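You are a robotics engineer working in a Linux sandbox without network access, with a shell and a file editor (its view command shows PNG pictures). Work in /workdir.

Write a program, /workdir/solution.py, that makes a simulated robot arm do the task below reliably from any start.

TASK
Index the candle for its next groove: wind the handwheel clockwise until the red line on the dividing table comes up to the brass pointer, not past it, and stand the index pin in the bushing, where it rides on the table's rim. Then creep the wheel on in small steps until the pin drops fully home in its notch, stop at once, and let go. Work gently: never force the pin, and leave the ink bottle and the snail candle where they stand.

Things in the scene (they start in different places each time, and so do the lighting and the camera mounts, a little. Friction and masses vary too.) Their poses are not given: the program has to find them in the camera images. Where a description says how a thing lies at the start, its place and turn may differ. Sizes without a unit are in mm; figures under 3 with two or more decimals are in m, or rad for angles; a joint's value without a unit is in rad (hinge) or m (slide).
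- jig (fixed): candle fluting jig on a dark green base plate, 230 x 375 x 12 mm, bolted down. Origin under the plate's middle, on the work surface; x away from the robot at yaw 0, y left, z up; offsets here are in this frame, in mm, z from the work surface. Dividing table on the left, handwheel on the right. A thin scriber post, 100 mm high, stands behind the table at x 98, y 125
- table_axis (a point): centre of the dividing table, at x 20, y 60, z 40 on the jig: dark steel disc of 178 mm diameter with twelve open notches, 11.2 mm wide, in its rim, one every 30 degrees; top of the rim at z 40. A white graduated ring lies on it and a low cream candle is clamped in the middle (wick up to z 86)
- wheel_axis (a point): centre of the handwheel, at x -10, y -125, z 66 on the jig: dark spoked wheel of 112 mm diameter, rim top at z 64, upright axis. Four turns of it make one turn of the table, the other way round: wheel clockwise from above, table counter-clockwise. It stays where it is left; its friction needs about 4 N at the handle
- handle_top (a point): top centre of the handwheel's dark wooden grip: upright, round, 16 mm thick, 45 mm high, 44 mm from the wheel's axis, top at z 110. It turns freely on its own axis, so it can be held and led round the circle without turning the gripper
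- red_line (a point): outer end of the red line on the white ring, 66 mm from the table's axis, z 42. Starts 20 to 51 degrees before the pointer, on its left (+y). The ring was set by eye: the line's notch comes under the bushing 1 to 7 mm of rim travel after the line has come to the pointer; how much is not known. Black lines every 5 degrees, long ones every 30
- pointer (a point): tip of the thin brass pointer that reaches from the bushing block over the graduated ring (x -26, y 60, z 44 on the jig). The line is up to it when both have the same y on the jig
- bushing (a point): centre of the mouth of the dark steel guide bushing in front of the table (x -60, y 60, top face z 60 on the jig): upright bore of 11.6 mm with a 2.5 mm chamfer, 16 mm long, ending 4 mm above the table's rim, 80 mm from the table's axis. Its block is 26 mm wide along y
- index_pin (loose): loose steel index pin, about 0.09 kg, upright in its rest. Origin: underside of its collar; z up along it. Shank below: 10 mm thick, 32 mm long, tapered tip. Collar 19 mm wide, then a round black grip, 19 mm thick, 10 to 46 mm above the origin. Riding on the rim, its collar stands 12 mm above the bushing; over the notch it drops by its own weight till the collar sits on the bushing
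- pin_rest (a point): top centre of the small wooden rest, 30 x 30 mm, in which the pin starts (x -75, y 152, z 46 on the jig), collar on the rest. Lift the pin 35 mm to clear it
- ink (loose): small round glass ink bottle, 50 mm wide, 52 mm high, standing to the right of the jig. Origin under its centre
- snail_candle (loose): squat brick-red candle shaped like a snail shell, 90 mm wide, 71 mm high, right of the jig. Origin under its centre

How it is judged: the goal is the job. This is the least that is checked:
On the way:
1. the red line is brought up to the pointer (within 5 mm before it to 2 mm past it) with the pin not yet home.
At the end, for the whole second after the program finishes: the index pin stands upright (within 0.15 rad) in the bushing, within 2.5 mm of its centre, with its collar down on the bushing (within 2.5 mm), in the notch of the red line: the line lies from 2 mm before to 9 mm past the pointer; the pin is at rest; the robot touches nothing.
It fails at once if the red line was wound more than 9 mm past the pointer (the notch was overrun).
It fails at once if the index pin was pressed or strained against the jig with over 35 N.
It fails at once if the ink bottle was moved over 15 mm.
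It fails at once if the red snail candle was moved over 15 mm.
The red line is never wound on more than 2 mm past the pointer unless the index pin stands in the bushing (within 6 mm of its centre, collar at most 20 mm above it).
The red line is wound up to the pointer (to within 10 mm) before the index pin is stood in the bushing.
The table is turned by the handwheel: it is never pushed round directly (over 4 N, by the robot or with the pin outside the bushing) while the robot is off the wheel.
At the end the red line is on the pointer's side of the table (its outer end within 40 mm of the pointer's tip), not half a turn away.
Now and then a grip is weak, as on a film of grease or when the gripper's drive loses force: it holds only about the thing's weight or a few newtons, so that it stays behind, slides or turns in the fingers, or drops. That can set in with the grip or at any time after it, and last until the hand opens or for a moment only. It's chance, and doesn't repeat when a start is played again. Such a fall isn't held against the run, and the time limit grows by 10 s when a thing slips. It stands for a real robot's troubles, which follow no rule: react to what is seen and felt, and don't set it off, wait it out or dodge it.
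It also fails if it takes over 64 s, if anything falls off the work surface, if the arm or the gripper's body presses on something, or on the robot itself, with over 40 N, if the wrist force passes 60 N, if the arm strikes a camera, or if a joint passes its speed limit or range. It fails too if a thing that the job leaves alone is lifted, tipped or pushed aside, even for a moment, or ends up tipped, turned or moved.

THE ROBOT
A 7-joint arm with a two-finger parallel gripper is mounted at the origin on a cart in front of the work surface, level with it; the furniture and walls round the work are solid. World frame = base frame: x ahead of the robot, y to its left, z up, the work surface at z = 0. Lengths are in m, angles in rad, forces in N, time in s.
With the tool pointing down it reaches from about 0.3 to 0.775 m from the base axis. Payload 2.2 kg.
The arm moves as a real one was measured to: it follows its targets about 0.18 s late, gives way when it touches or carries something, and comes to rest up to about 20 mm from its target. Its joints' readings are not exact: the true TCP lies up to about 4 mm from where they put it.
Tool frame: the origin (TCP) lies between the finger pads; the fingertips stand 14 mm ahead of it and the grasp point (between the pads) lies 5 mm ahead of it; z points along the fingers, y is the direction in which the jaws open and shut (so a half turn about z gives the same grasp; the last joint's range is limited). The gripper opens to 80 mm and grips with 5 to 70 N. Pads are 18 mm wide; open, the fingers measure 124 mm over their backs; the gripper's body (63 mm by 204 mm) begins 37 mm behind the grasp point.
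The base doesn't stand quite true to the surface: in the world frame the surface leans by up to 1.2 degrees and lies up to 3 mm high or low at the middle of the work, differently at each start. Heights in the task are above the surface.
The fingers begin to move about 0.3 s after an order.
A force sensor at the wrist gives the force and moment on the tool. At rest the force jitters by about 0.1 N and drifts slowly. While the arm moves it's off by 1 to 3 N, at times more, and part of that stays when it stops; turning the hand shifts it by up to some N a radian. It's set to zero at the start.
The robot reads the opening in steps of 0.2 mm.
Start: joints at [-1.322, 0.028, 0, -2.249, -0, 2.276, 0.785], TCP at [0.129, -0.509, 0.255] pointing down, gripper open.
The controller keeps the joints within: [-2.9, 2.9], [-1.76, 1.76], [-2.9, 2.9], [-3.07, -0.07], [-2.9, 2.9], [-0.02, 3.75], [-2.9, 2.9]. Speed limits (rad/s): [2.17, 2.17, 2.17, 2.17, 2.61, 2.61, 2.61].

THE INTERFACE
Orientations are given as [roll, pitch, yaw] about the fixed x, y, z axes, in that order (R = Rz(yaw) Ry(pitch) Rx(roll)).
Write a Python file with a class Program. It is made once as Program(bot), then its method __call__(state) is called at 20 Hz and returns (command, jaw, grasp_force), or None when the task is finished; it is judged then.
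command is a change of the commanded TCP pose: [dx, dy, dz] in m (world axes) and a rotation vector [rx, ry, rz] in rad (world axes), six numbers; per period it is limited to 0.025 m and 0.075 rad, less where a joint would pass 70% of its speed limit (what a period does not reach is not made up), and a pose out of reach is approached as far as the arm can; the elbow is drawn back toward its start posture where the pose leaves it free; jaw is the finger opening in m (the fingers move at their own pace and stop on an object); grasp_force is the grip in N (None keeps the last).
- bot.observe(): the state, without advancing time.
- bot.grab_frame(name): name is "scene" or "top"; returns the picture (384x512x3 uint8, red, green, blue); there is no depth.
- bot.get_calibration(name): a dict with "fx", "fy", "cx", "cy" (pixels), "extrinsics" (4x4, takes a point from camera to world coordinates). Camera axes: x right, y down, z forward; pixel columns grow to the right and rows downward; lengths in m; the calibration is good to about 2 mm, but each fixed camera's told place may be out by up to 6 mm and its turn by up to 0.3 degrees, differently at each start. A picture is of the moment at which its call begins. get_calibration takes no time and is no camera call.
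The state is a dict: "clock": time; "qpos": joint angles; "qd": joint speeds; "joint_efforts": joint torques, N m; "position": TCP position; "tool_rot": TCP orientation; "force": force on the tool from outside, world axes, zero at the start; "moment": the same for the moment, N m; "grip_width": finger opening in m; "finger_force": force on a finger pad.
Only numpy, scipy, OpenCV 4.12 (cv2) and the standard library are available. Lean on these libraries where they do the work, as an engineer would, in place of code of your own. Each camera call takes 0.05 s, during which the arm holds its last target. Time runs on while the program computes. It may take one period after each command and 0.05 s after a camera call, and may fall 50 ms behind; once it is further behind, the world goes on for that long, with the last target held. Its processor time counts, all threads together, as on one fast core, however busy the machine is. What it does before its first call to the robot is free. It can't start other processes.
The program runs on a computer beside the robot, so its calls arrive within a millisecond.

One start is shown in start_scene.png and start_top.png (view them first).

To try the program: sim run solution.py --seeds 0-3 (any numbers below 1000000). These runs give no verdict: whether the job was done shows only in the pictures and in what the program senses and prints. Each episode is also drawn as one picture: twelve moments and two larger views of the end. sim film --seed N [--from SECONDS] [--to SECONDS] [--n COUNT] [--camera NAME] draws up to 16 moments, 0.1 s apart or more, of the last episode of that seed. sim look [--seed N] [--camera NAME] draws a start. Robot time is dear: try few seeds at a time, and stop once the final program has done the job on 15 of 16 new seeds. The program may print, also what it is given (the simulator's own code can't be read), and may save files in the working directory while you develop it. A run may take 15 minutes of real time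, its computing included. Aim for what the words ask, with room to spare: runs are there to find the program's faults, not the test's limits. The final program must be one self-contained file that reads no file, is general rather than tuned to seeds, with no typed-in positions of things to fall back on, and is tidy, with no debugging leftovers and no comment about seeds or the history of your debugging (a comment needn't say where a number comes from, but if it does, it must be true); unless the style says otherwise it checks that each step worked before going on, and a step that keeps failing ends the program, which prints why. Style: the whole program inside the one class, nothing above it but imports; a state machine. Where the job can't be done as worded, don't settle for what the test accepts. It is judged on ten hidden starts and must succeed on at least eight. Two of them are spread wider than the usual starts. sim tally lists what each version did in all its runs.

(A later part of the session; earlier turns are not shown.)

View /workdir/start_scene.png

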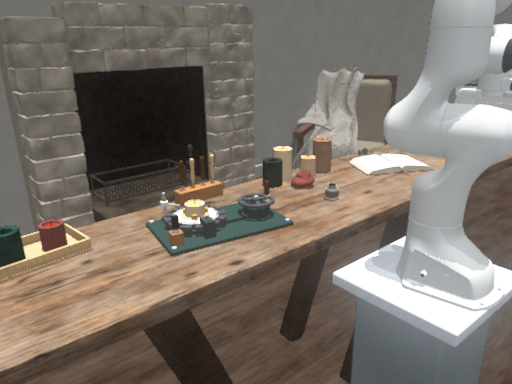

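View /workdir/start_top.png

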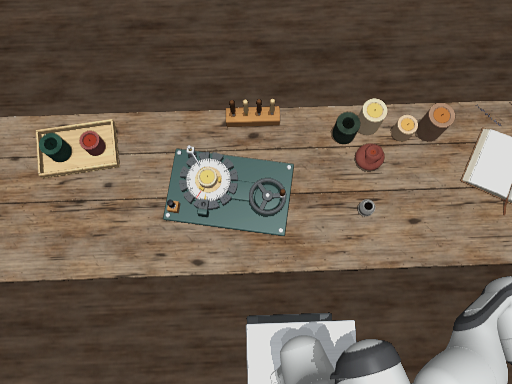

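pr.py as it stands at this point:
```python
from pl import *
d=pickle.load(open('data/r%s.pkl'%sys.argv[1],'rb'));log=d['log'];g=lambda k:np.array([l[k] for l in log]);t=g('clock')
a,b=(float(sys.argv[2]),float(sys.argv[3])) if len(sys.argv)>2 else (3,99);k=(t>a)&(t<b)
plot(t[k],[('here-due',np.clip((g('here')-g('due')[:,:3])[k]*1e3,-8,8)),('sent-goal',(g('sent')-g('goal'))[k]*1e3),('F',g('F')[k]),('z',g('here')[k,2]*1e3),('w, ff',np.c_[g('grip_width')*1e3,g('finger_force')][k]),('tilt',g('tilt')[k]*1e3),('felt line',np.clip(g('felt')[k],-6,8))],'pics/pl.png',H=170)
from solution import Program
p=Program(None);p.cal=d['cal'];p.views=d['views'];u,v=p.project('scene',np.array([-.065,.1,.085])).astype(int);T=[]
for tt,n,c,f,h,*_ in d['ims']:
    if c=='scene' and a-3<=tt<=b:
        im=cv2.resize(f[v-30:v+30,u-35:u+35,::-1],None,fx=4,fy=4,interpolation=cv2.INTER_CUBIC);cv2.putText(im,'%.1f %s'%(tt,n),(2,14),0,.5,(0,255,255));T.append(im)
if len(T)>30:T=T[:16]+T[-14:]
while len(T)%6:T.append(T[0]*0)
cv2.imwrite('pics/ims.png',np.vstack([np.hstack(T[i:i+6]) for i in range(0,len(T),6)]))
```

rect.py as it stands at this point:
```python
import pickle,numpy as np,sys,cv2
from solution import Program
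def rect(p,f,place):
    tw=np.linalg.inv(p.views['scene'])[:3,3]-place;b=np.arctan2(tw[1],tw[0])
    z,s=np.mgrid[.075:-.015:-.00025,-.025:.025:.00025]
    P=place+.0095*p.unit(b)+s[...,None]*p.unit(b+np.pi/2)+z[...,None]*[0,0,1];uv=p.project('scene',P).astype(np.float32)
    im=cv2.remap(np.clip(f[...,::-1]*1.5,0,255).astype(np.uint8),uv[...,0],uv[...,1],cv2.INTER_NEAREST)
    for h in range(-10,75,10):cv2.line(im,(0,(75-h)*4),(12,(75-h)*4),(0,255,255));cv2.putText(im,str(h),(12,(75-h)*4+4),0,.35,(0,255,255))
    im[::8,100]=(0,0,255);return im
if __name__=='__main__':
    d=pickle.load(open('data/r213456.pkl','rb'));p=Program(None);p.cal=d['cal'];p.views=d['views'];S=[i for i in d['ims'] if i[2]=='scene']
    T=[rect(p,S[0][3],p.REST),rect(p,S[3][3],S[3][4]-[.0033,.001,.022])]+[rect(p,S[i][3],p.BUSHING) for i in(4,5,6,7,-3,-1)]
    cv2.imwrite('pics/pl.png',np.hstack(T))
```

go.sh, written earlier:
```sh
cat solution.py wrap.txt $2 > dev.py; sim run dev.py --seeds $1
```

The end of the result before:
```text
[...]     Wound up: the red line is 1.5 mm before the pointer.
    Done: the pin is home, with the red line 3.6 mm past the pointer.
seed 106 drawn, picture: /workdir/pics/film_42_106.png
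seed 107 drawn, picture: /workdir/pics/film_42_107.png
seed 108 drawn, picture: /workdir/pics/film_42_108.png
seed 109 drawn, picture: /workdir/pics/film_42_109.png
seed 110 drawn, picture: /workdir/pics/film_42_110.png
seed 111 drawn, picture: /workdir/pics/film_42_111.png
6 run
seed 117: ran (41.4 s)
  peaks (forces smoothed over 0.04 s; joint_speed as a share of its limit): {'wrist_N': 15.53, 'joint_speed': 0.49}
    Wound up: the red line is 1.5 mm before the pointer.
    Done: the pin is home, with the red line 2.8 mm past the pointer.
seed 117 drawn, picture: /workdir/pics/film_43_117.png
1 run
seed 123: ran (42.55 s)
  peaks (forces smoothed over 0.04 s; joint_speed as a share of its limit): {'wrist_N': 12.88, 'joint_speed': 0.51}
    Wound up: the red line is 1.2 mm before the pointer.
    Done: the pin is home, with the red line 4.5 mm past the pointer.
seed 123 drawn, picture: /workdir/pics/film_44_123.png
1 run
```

```bash
cd /workdir; sim run solution.py --seeds 126-133 | grep -v "printed"; sim tally
```

View /workdir/pics/film_42_109.png

```text
seed 126: ran (42.3 s)
  peaks (forces smoothed over 0.04 s; joint_speed as a share of its limit): {'wrist_N': 8.96, 'joint_speed': 0.48}
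    Wound up: the red line is 1.6 mm before the pointer.
    Done: the pin is home, with the red line 3.9 mm past the pointer.
seed 127: ran (41.35 s)
  peaks (forces smoothed over 0.04 s; joint_speed as a share of its limit): {'wrist_N': 12.46, 'joint_speed': 0.47}
    Wound up: the red line is 1.6 mm before the pointer.
    Done: the pin is home, with the red line 3.0 mm past the pointer.
seed 128: ran (41.1 s)
  peaks (forces smoothed over 0.04 s; joint_speed as a share of its limit): {'wrist_N': 12.98, 'joint_speed': 0.47}
    Wound up: the red line is 1.1 mm before the pointer.
    Done: the pin is home, with the red line 1.9 mm past the pointer.
seed 129: ran (42.2 s)
  peaks (forces smoothed over 0.04 s; joint_speed as a share of its limit): {'wrist_N': 12.93, 'joint_speed': 0.47}
    Wound up: the red line is 1.4 mm before the pointer.
    Done: the pin is home, with the red line 2.8 mm past the pointer.
seed 130: ran (38.8 s)
  peaks (forces smoothed over 0.04 s; joint_speed as a share of its limit): {'wrist_N': 11.63, 'joint_speed': 0.48}
    Wound up: the red line is 1.1 mm before the pointer.
    Done: the pin is home, with the red line 2.6 mm past the pointer.
seed 131: ran (39.15 s)
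  peaks (forces smoothed over 0.04 s; joint_speed as a share of its limit): {'wrist_N': 8.49, 'joint_speed': 0.47}
    Wound up: the red line is 1.6 mm before the pointer.
    Trying again: the pin does not enter the bushing.
    Trying again: the pin does not enter the bushing.
    Trying again: the pin does not enter the bushing.
    Trying again: the pin does not enter the bushing.
    Giving up in insert_pin: the pin does not enter the bushing.
seed 132: ran (47.4 s)
  peaks (forces smoothed over 0.04 s; joint_speed as a share of its limit): {'wrist_N': 11.02, 'joint_speed': 0.48}
    Wound up: the red line is 1.6 mm before the pointer.
    Trying again: the pin slipped on lifting.
    Done: the pin is home, with the red line 2.2 mm past the pointer.
seed 133: ran (39.7 s)
  peaks (forces smoothed over 0.04 s; joint_speed as a share of its limit): {'wrist_N': 9.78, 'joint_speed': 0.47}
    Wound up: the red line is 1.1 mm before the pointer.
    Done: the pin is home, with the red line 2.2 mm past the pointer.
seed 126 drawn, picture: /workdir/pics/film_52_126.png
seed 127 drawn, picture: /workdir/pics/film_52_127.png
seed 128 drawn, picture: /workdir/pics/film_52_128.png
seed 129 drawn, picture: /workdir/pics/film_52_129.png
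seed 130 drawn, picture: /workdir/pics/film_52_130.png
seed 131 drawn, picture: /workdir/pics/film_52_131.png
seed 132 drawn, picture: /workdir/pics/film_52_132.png
seed 133 drawn, picture: /workdir/pics/film_52_133.png
8 run
version 1, grab.py: 10 runs, on seeds 0-9; peak wrist force 0 N, highest fall 0 mm, largest shift of a thing to be left alone 0 mm
version 2, grab.py: 9 runs, on seeds 0-8; peak wrist force 0 N, highest fall 0 mm, largest shift of a thing to be left alone 0 mm
version 3, exp.py: 1 runs, on seeds 0; peak wrist force 9 N, highest fall 0 mm, largest shift of a thing to be left alone 0 mm
version 4, dev.py: 1 runs, on seeds 0; peak wrist force 13 N, highest fall 2 mm, largest shift of a thing to be left alone 0 mm
version 5, dev.py: 4 runs, on seeds 1-4; peak wrist force 14 N, highest fall 4 mm, largest shift of a thing to be left alone 0 mm
version 6, dev.py: 6 runs, on seeds 5-10; peak wrist force 14 N, highest fall 4 mm, largest shift of a thing to be left alone 0 mm
version 7, dev.py: 5 runs, on seeds 0-1,3,5-6; peak wrist force 14 N, highest fall 4 mm, largest shift of a thing to be left alone 0 mm
version 8, solution.py as it stands: 16 runs, on seeds 106-111,117,123,126-133; peak wrist force 16 N, highest fall 4 mm, largest shift of a thing to be left alone 0 mm
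```

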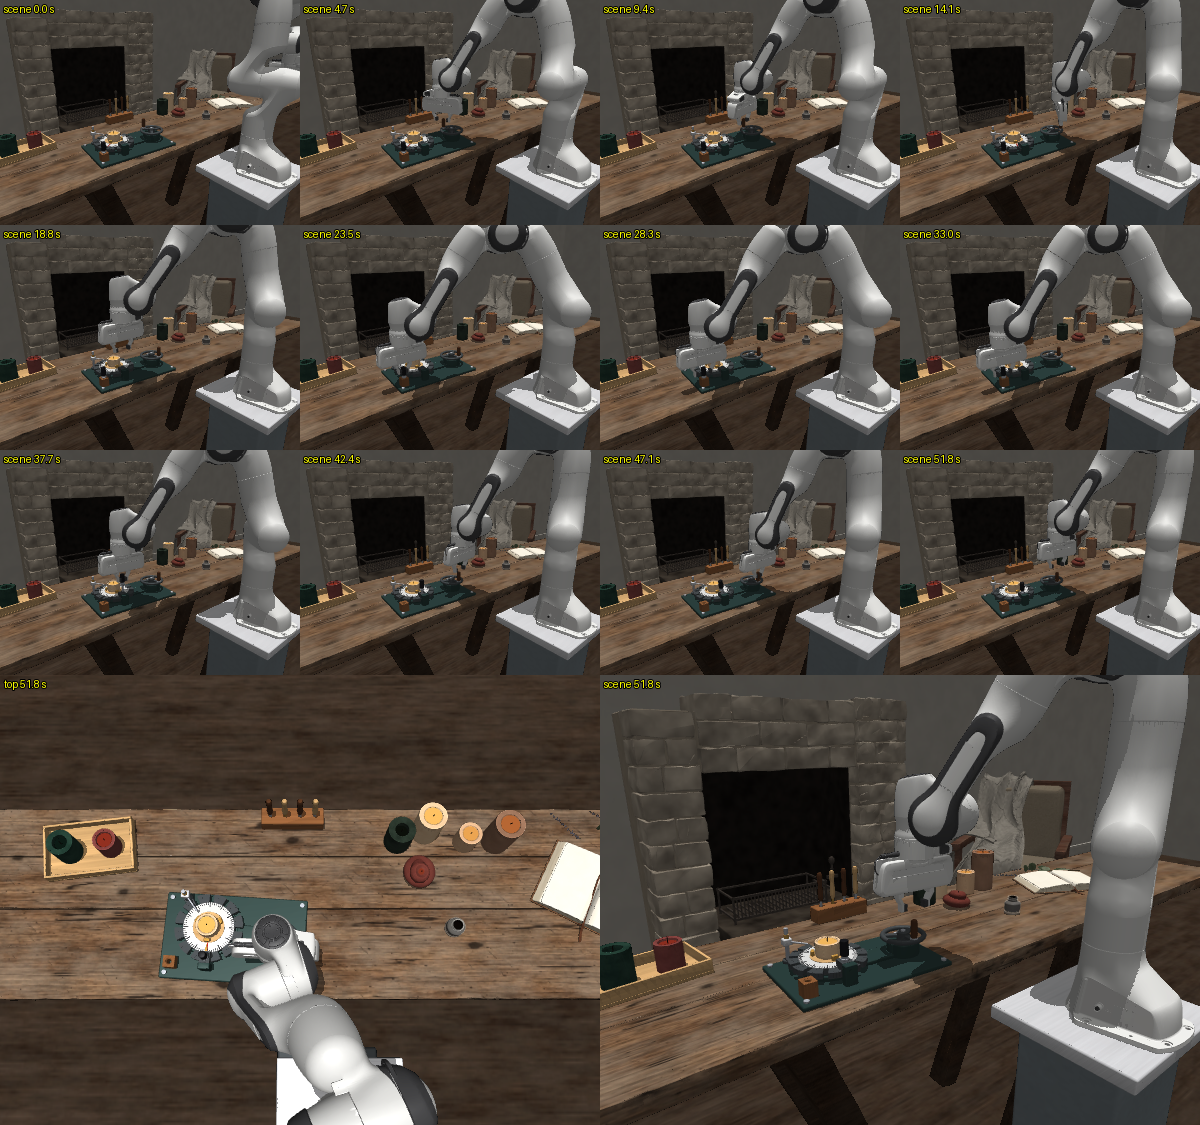

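```bash
cd /workdir; sim film --seed 131 --from 23 --to 32 --n 12 --camera scene
```

View /workdir/pics/film_52_131.png

```text
picture: /workdir/pics/part_0_131.png
```

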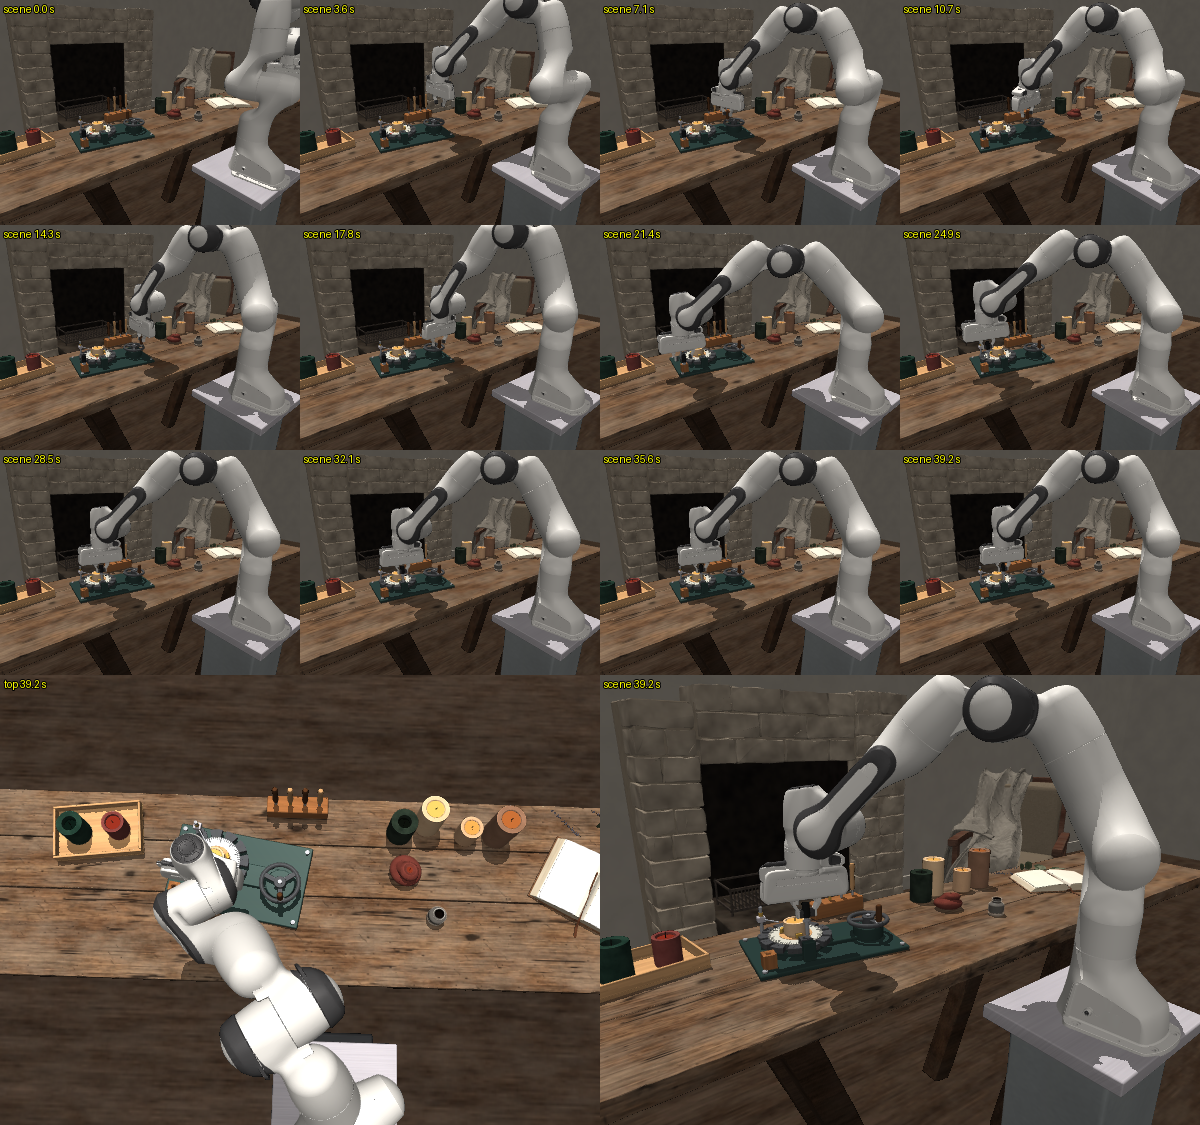

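```bash
cd /workdir; sh go.sh 131-131 | tee o.txt; id=$(awk '/ id /{print $2}' o.txt); python3 pr.py $id 22 42; python3 - $id <<'E'
from rect import *
d=pickle.load(open('data/r%s.pkl'%sys.argv[1],'rb'));p=Program(None);p.cal=d['cal'];p.views=d['views'];S=[i for i in d['ims'] if i[2]=='scene']
T=[rect(p,S[0][3],p.REST)];print(p.find_grip_edge(S[0][3],p.REST,-.005,.005))
for i in S[1:8]:
    T.append(rect(p,i[3],i[5]));print(i[0],i[1],i[4].round(3),p.find_grip_edge(i[3],i[5],*(i[6] or (-.005,.036))))
cv2.imwrite('pics/ims.png',np.hstack(T))
E
```

View /workdir/pics/ims.png

View /workdir/pics/pl.png

```text
seed 131: ran (40.65 s)
  peaks (forces smoothed over 0.04 s; joint_speed as a share of its limit): {'wrist_N': 7.91, 'joint_speed': 0.47}
  printed:
    id 193220
      0.1    jig [589. 283.  -1.] yaw -10 handle 25
      0.1    ring -56.4 -> -56.8
      0.1 feel_handle shift [0. 0.] w 80.6 line -56.8
      8.1 take_handle shift [0.4 0.2] w 46.5 line -56.8
     11.5    ring -56.1 -> None
     11.5 wind shift [ 1.1 -1.4] w 15.9 line -56.8
     15.9    ring -3.6 -> -3.3
     16.8    ring -1.4 -> -1.6
     17.5 check_wheel shift [ 1.3 -1.8] w 46.3 line -1.5
     20.0    spokes -1.5 -> -1.6
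    Wound up: the red line is 1.6 mm before the pointer.
     20.0 take_pin shift [ 1.3 -1.8] w 49.9 line -1.6
     22.9 lift_pin shift [ 1.3 -1.8] w 18.2 line -1.6
     24.3    pin -0.2
     24.3 carry_pin shift [ 1.3 -1.8] w 18.2 line -1.6
     25.5 insert_pin shift [ 1.3 -1.8] w 18.2 line -1.6
     25.5    pin 0.3
     28.1    pin 13.4
     28.8 find_pin shift [ 1.3 -1.8] w 43.8 line -1.6
     29.6    pin 11.4
     29.6 take_handle shift [ 1.3 -1.8] w 49.9 line -1.6
     33.6    ring -1.6 -> -1.8
     33.6 creep shift [ 1.3 -1.5] w 15.7 line -1.7
     38.1     -1.7:11 -1.6:11 -1.6:11 -1.6:12 -1.3:12 -1.0:11 -0.6:11 -0.5:11 0.2:11 0.6:11 0.8:11 1.3:11 1.6:5 1.9:0
     38.1 finish shift [ 1.3 -1.5] w 46.3 line 1.9
     39.3    pin 0.8
    Done: the pin is home, with the red line 1.9 mm past the pointer.
seed 131 drawn, picture: /workdir/pics/film_53_131.png
1 run
(np.float64(-8.310239017010265e-06), np.float32(28.640705), np.float32(136.54544))
24.3 lift_pin [-0.072  0.153  0.126] (np.float64(-0.0002373224601149252), np.float32(24.35693), np.float32(115.71836))
25.5 insert_pin [-0.06   0.056  0.126] (np.float64(0.000266724985837968), np.float32(25.986036), np.float32(118.87952))
28.1 insert_pin [-0.059  0.058  0.094] (np.float64(0.013432495747506617), np.float32(25.801384), np.float32(120.13102))
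29.6 find_pin [-0.056  0.062  0.145] (np.float64(0.01135294124186039), np.float32(25.657625), np.float32(119.99264))
33.6 creep [-0.052 -0.137  0.094] (np.float64(0.011022321891784667), np.float32(27.169933), np.float32(135.39294))
33.75 creep [-0.052 -0.137  0.094] (np.float64(0.010961843666434287), np.float32(28.14643), np.float32(135.28372))
33.85 creep [-0.052 -0.137  0.094] (np.float64(0.010975695227086543), np.float32(27.705025), np.float32(134.5336))
```

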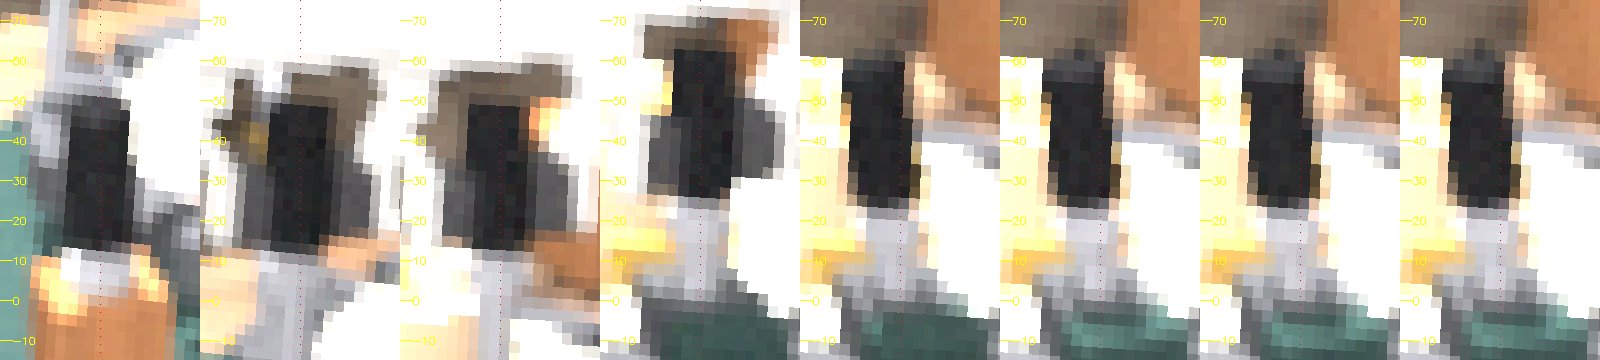

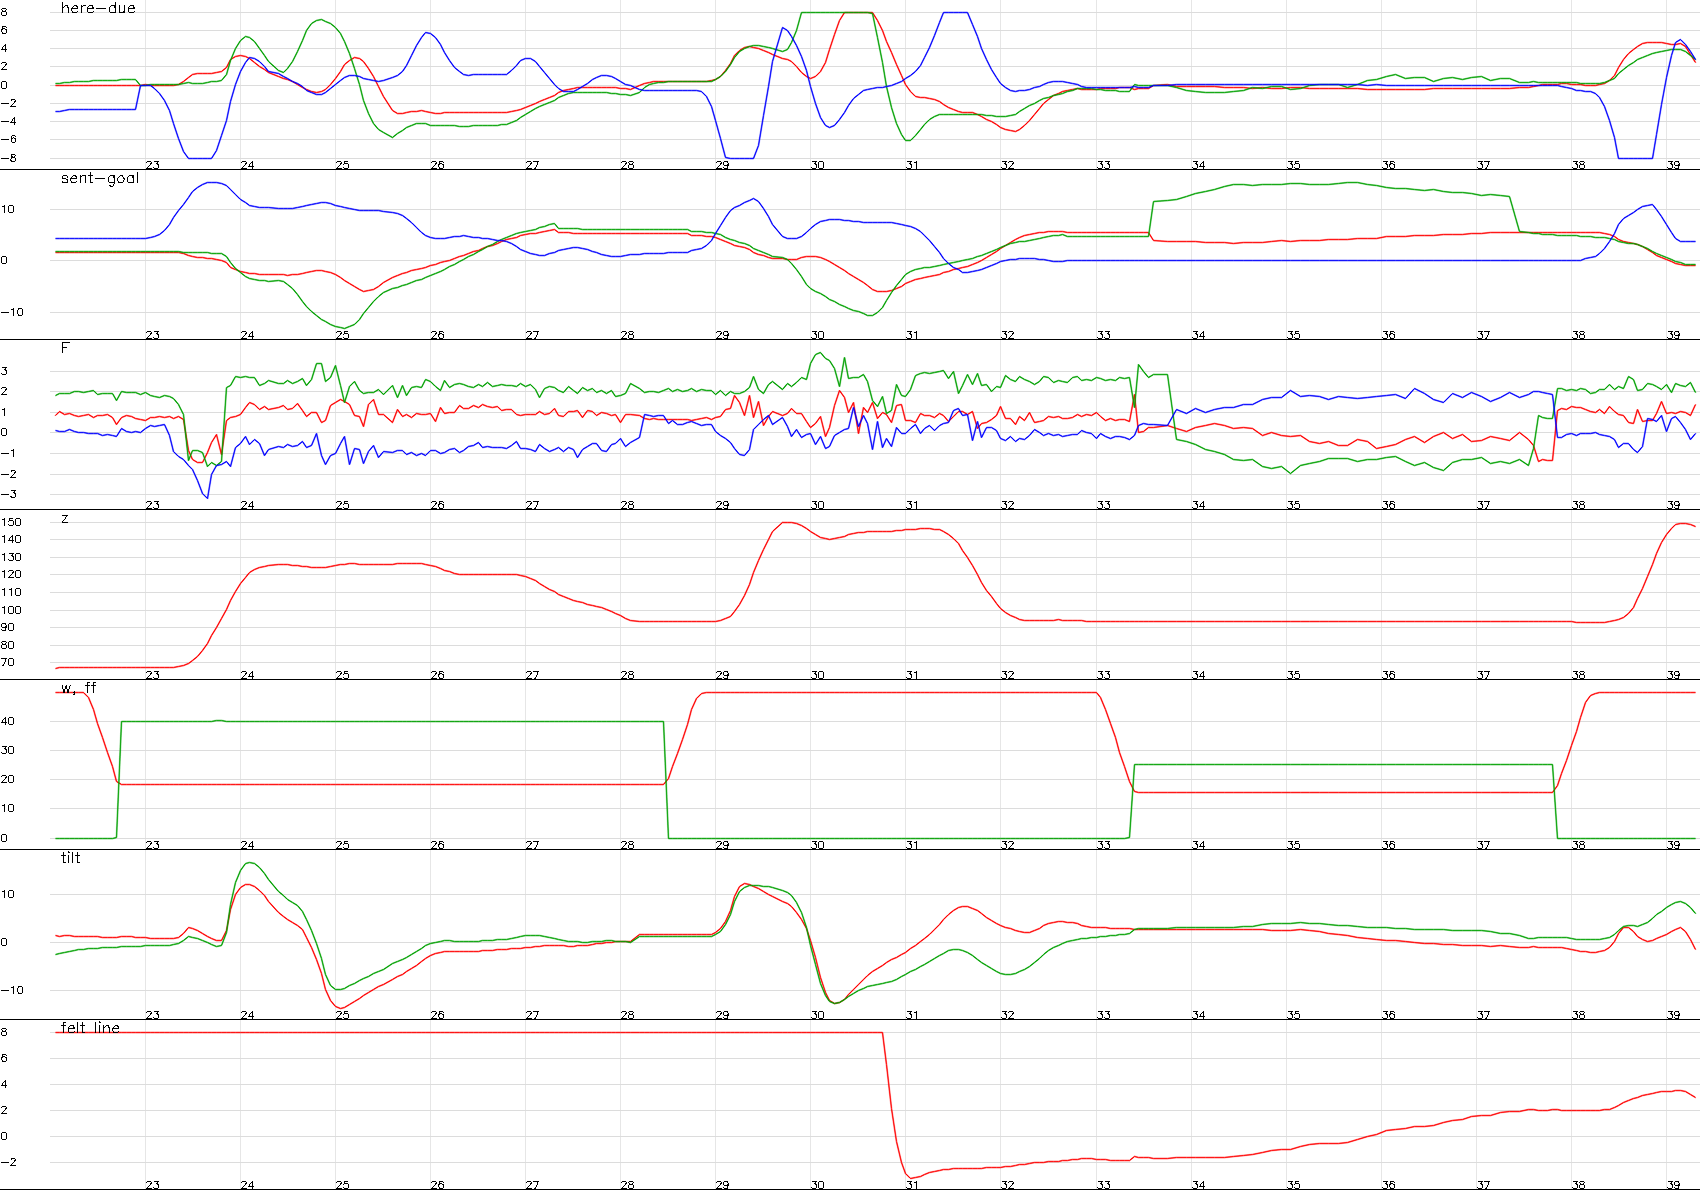

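View /workdir/pics/part_0_131.png

```bash
cd /workdir; python3 - <<'E'
import cv2,numpy as np,glob,pickle
im=cv2.imread('pics/part_0_131.png');H,W=im.shape[:2];print(H,W);w=W//4;h=w*3//4;T=[]
for r in range(H//h):
    for c in range(4):
        t=im[r*h:(r+1)*h,c*w:(c+1)*w];k=w/600;T.append(cv2.resize(t[int(205*k):int(295*k),int(155*k):int(245*k)],(400,400),interpolation=cv2.INTER_CUBIC))
cv2.imwrite('pics/ims.png',np.vstack([np.hstack(T[i:i+4]) for i in range(0,len(T),4)]))
for fn in sorted(glob.glob('data/r*.pkl')):
    L=[l for l in pickle.load(open(fn,'rb'))['log'] if l['name']=='insert_pin'];z0=L[0]['goal'][2]-.012
    m=next(l for l in L if l['here'][2]<z0);print(fn,'error at the mouth',((m['here']-m['goal'])[:2]*1e3).round(1),'at start',((L[8]['here']-L[8]['goal'])[:2]*1e3).round(1))
E
```

View /workdir/pics/ims.png

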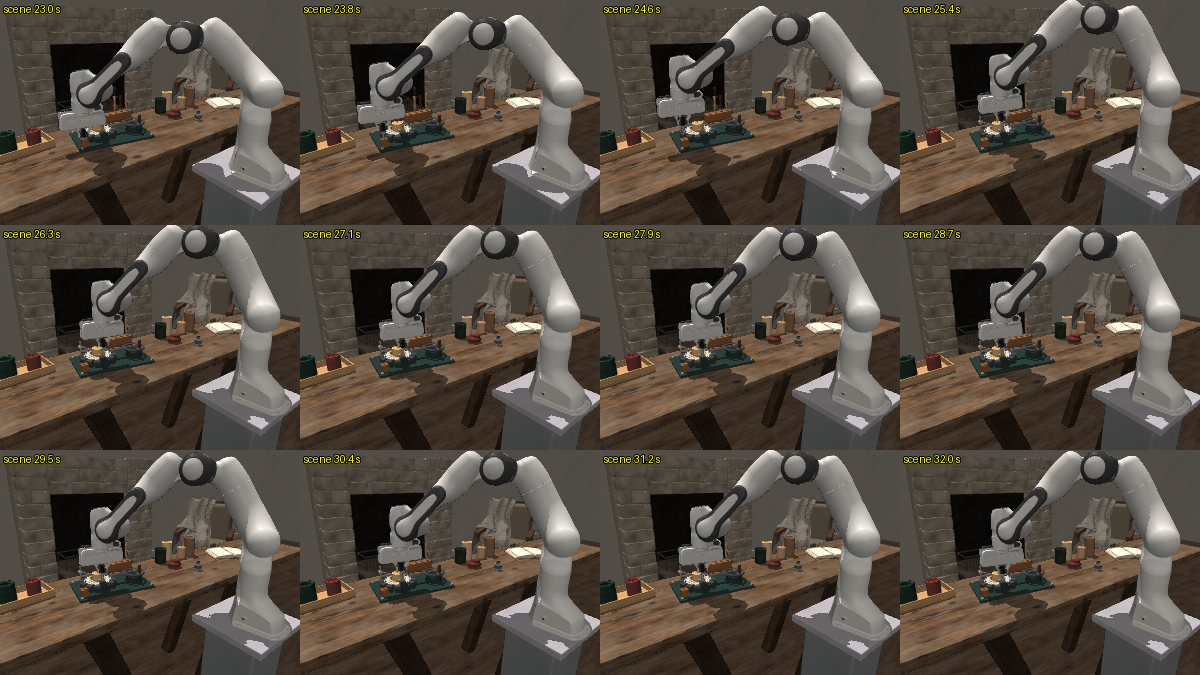

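```text
675 1200
data/r183373.pkl error at the mouth [-0.9 -0.6] at start [-1.6 -2.4]
data/r189889.pkl error at the mouth [-1.4 -1.9] at start [-2.4 -4.4]
data/r193220.pkl error at the mouth [-1.3 -1.9] at start [-2.9 -4.2]
data/r193472.pkl error at the mouth [-1.1 -1.7] at start [-1.8 -4.2]
data/r198992.pkl error at the mouth [-1.1 -0.4] at start [-1.4 -2.2]
data/r199679.pkl error at the mouth [-0.6 -1.7] at start [-2.3 -3.1]
data/r207882.pkl error at the mouth [-1.4 -0.5] at start [-1.3 -2.7]
data/r213456.pkl error at the mouth [-2.  -1.6] at start [-1.  -3.5]
data/r219398.pkl error at the mouth [-0.7 -0.3] at start [-1.8 -2.4]
data/r223229.pkl error at the mouth [-1.3 -0.5] at start [-1.5 -2.4]
data/r232903.pkl error at the mouth [-1.3 -0.9] at start [-1.9 -2.7]
data/r238144.pkl error at the mouth [-1.4 -0.1] at start [-2.  -2.2]
```

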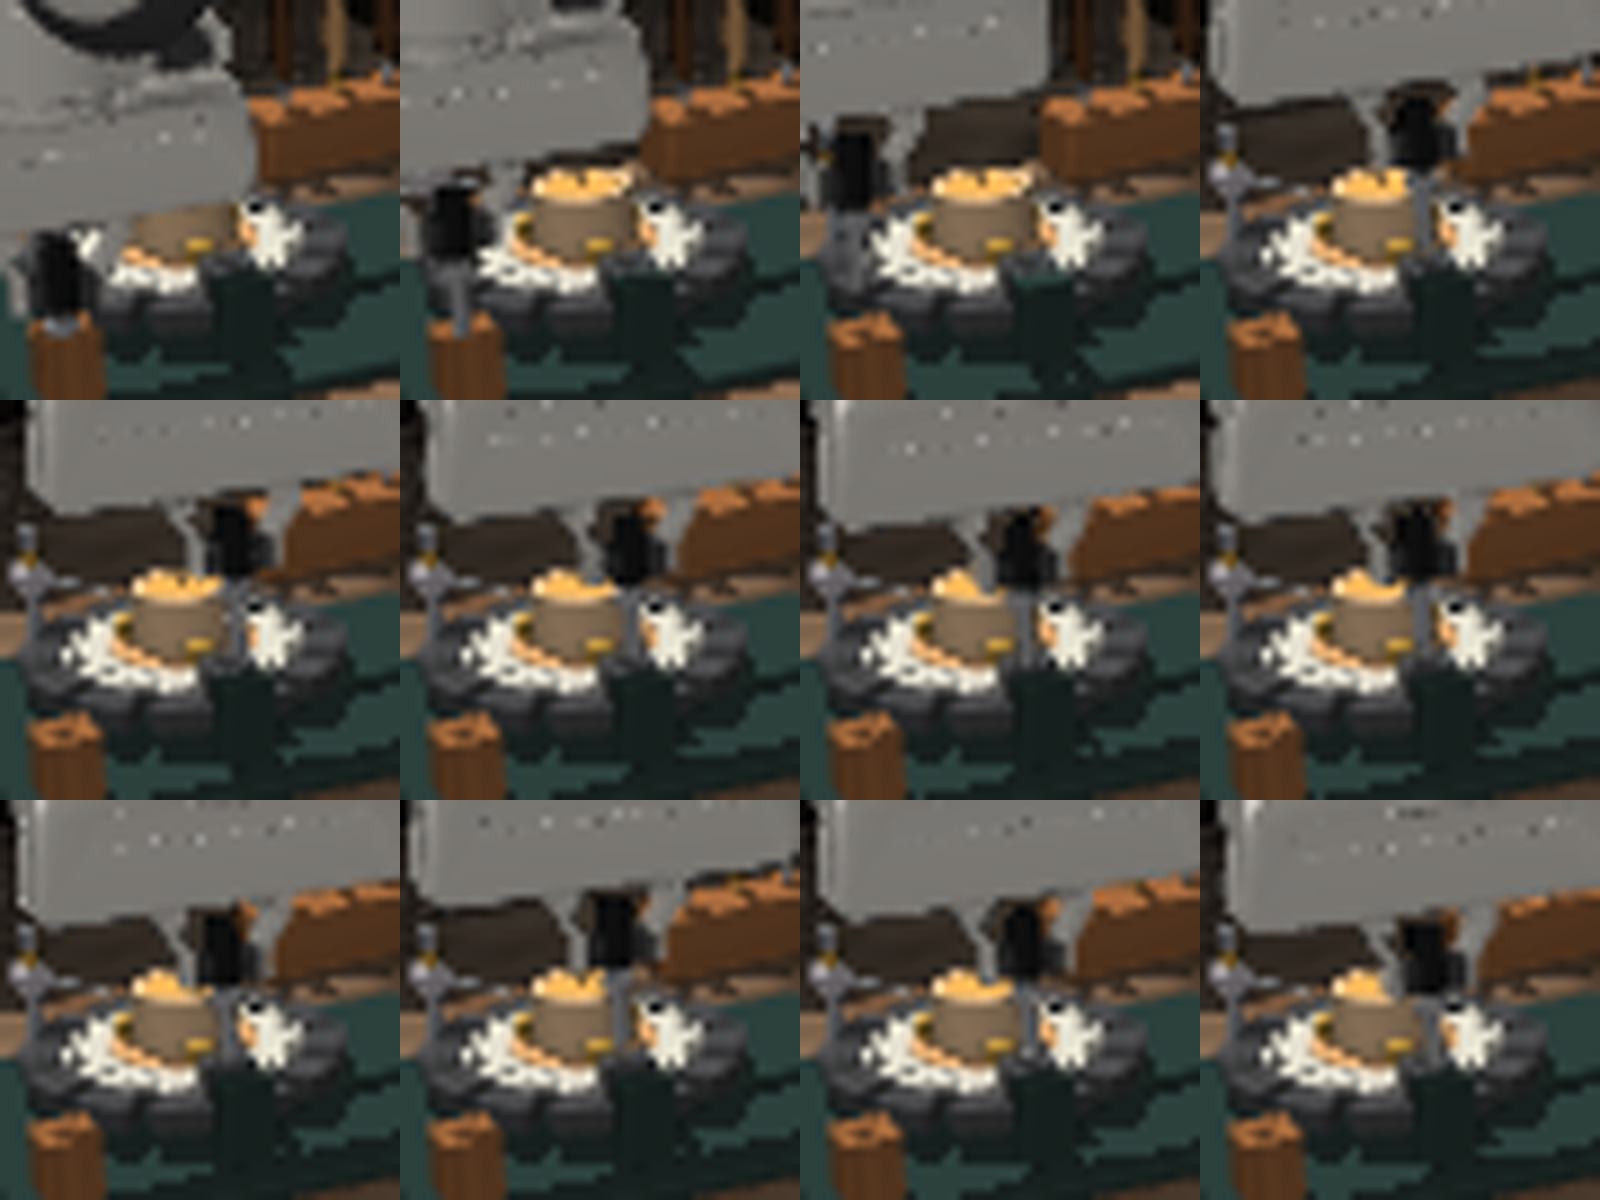

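```bash
cd /workdir; python3 - <<'E'
import cv2,numpy as np,glob
T=[]
for fn in sorted(glob.glob('pics/film_4[234]_*')+glob.glob('pics/film_52_*'),key=lambda f:int(f.split('_')[-1][:-4])):
    im=cv2.imread(fn);t=im[675:,600:];a=t.astype(int)
    m=((a[...,1]-a[...,2]>8)&(a[...,1]>=a[...,0]-3)).astype(np.uint8);m[:230]=0;m[:,:100]=0;m[:,420:]=0
    n,l,s,c=cv2.connectedComponentsWithStats(cv2.morphologyEx(m,cv2.MORPH_CLOSE,np.ones((7,7))));i=1+np.argmax(s[1:,4])
    x=s[i,0]+s[i,2]*4//10;y=s[i,1]+s[i,3]//2-15
    c=cv2.resize(cv2.convertScaleAbs(t[y-40:y+40,x-50:x+50],alpha=1.4),None,fx=4,fy=4,interpolation=cv2.INTER_CUBIC);cv2.putText(c,fn.split('_')[-1][:-4],(4,20),0,.7,(0,255,255),2);T.append(c)
cv2.imwrite('pics/ims.png',np.vstack([np.hstack(T[i:i+4]) for i in range(0,16,4)]))
E
mkdir -p dev; mv cal.py dev.py ev.py ev0.py exp.py go.sh grab.py inj.txt jt.py jt2.py lk.py o.txt perc.py pl.py pr.py rect.py sur.py tk.py v.py v2.py wrap.txt data dev/; rm -rf __pycache__; ls; sim tally | tail -3
```

View /workdir/pics/ims.png

```text
dev
pics
solution.py
start_scene.png
start_top.png
version 7, dev.py: 5 runs, on seeds 0-1,3,5-6; peak wrist force 14 N, highest fall 4 mm, largest shift of a thing to be left alone 0 mm
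version 8, solution.py as it stands: 16 runs, on seeds 106-111,117,123,126-133; peak wrist force 16 N, highest fall 4 mm, largest shift of a thing to be left alone 0 mm
version 9, dev.py: 1 runs, on seeds 131; peak wrist force 8 N, highest fall 4 mm, largest shift of a thing to be left alone 0 mm
```

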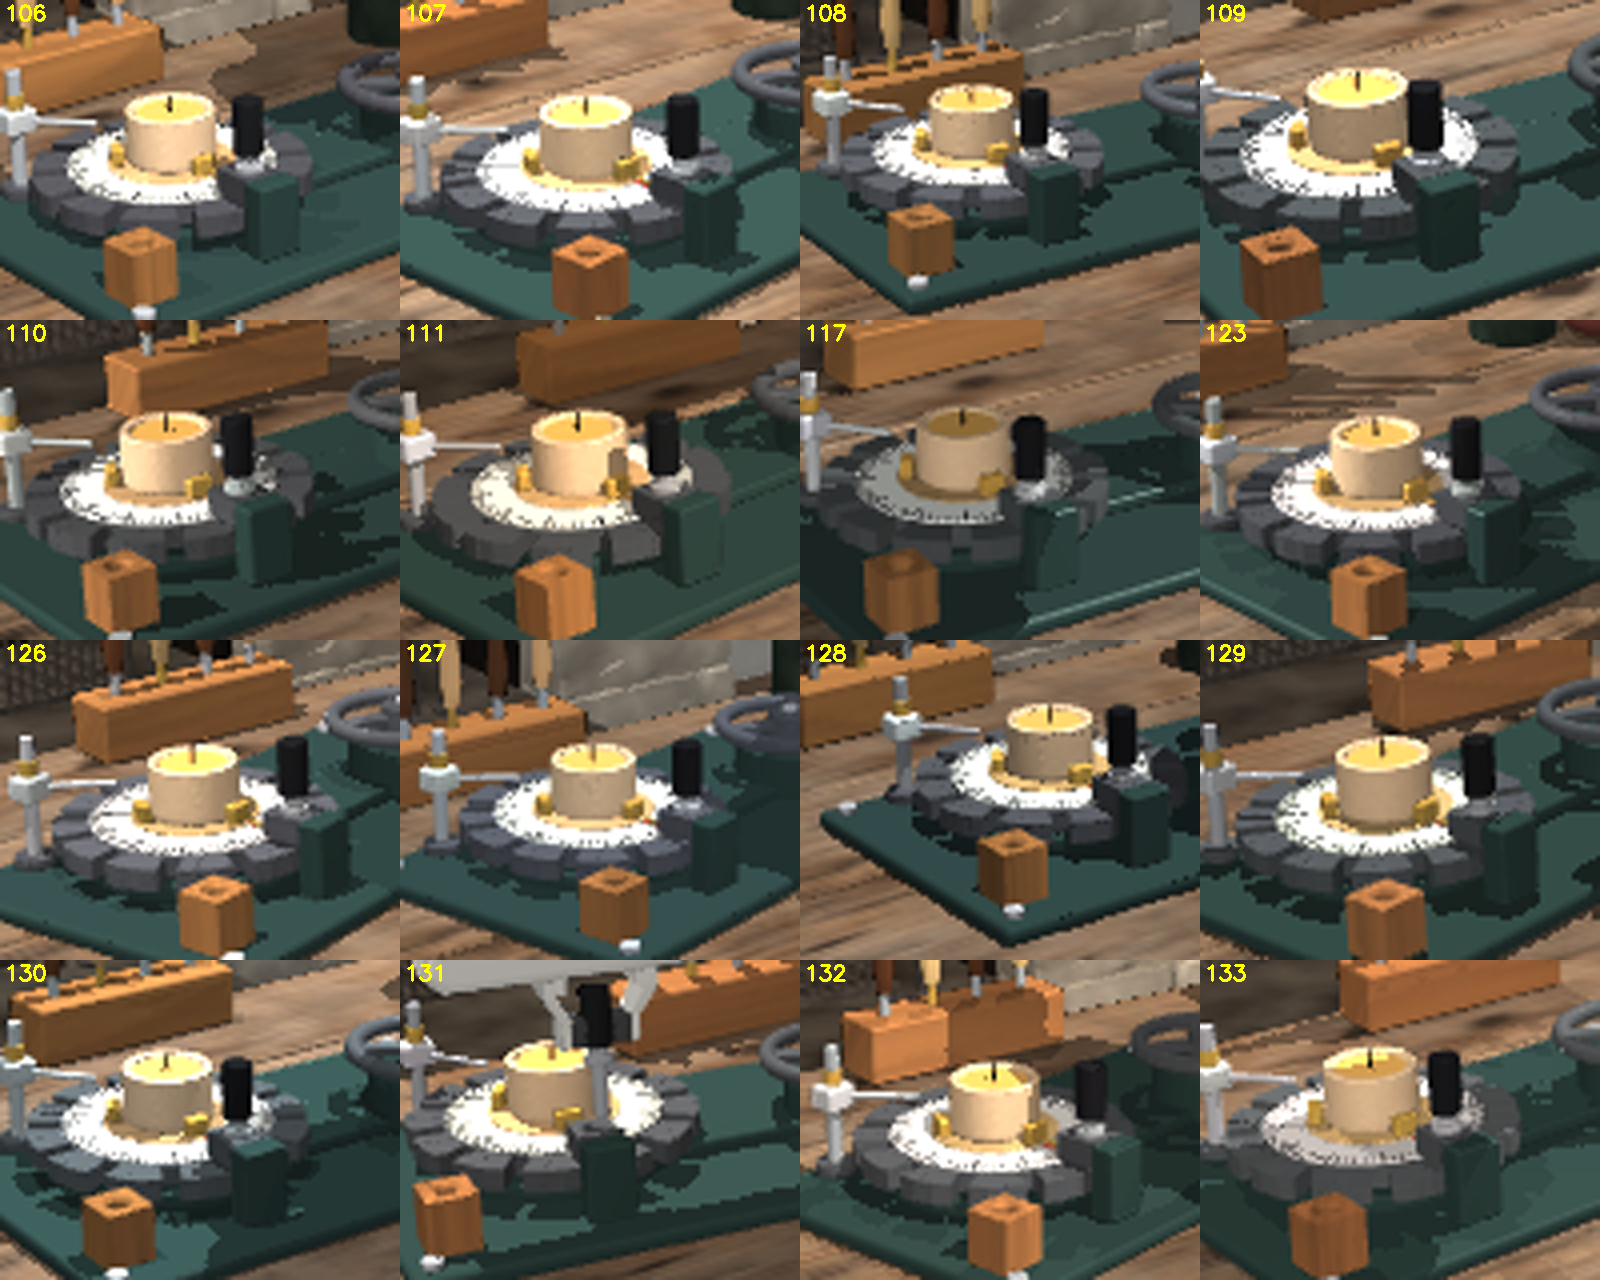

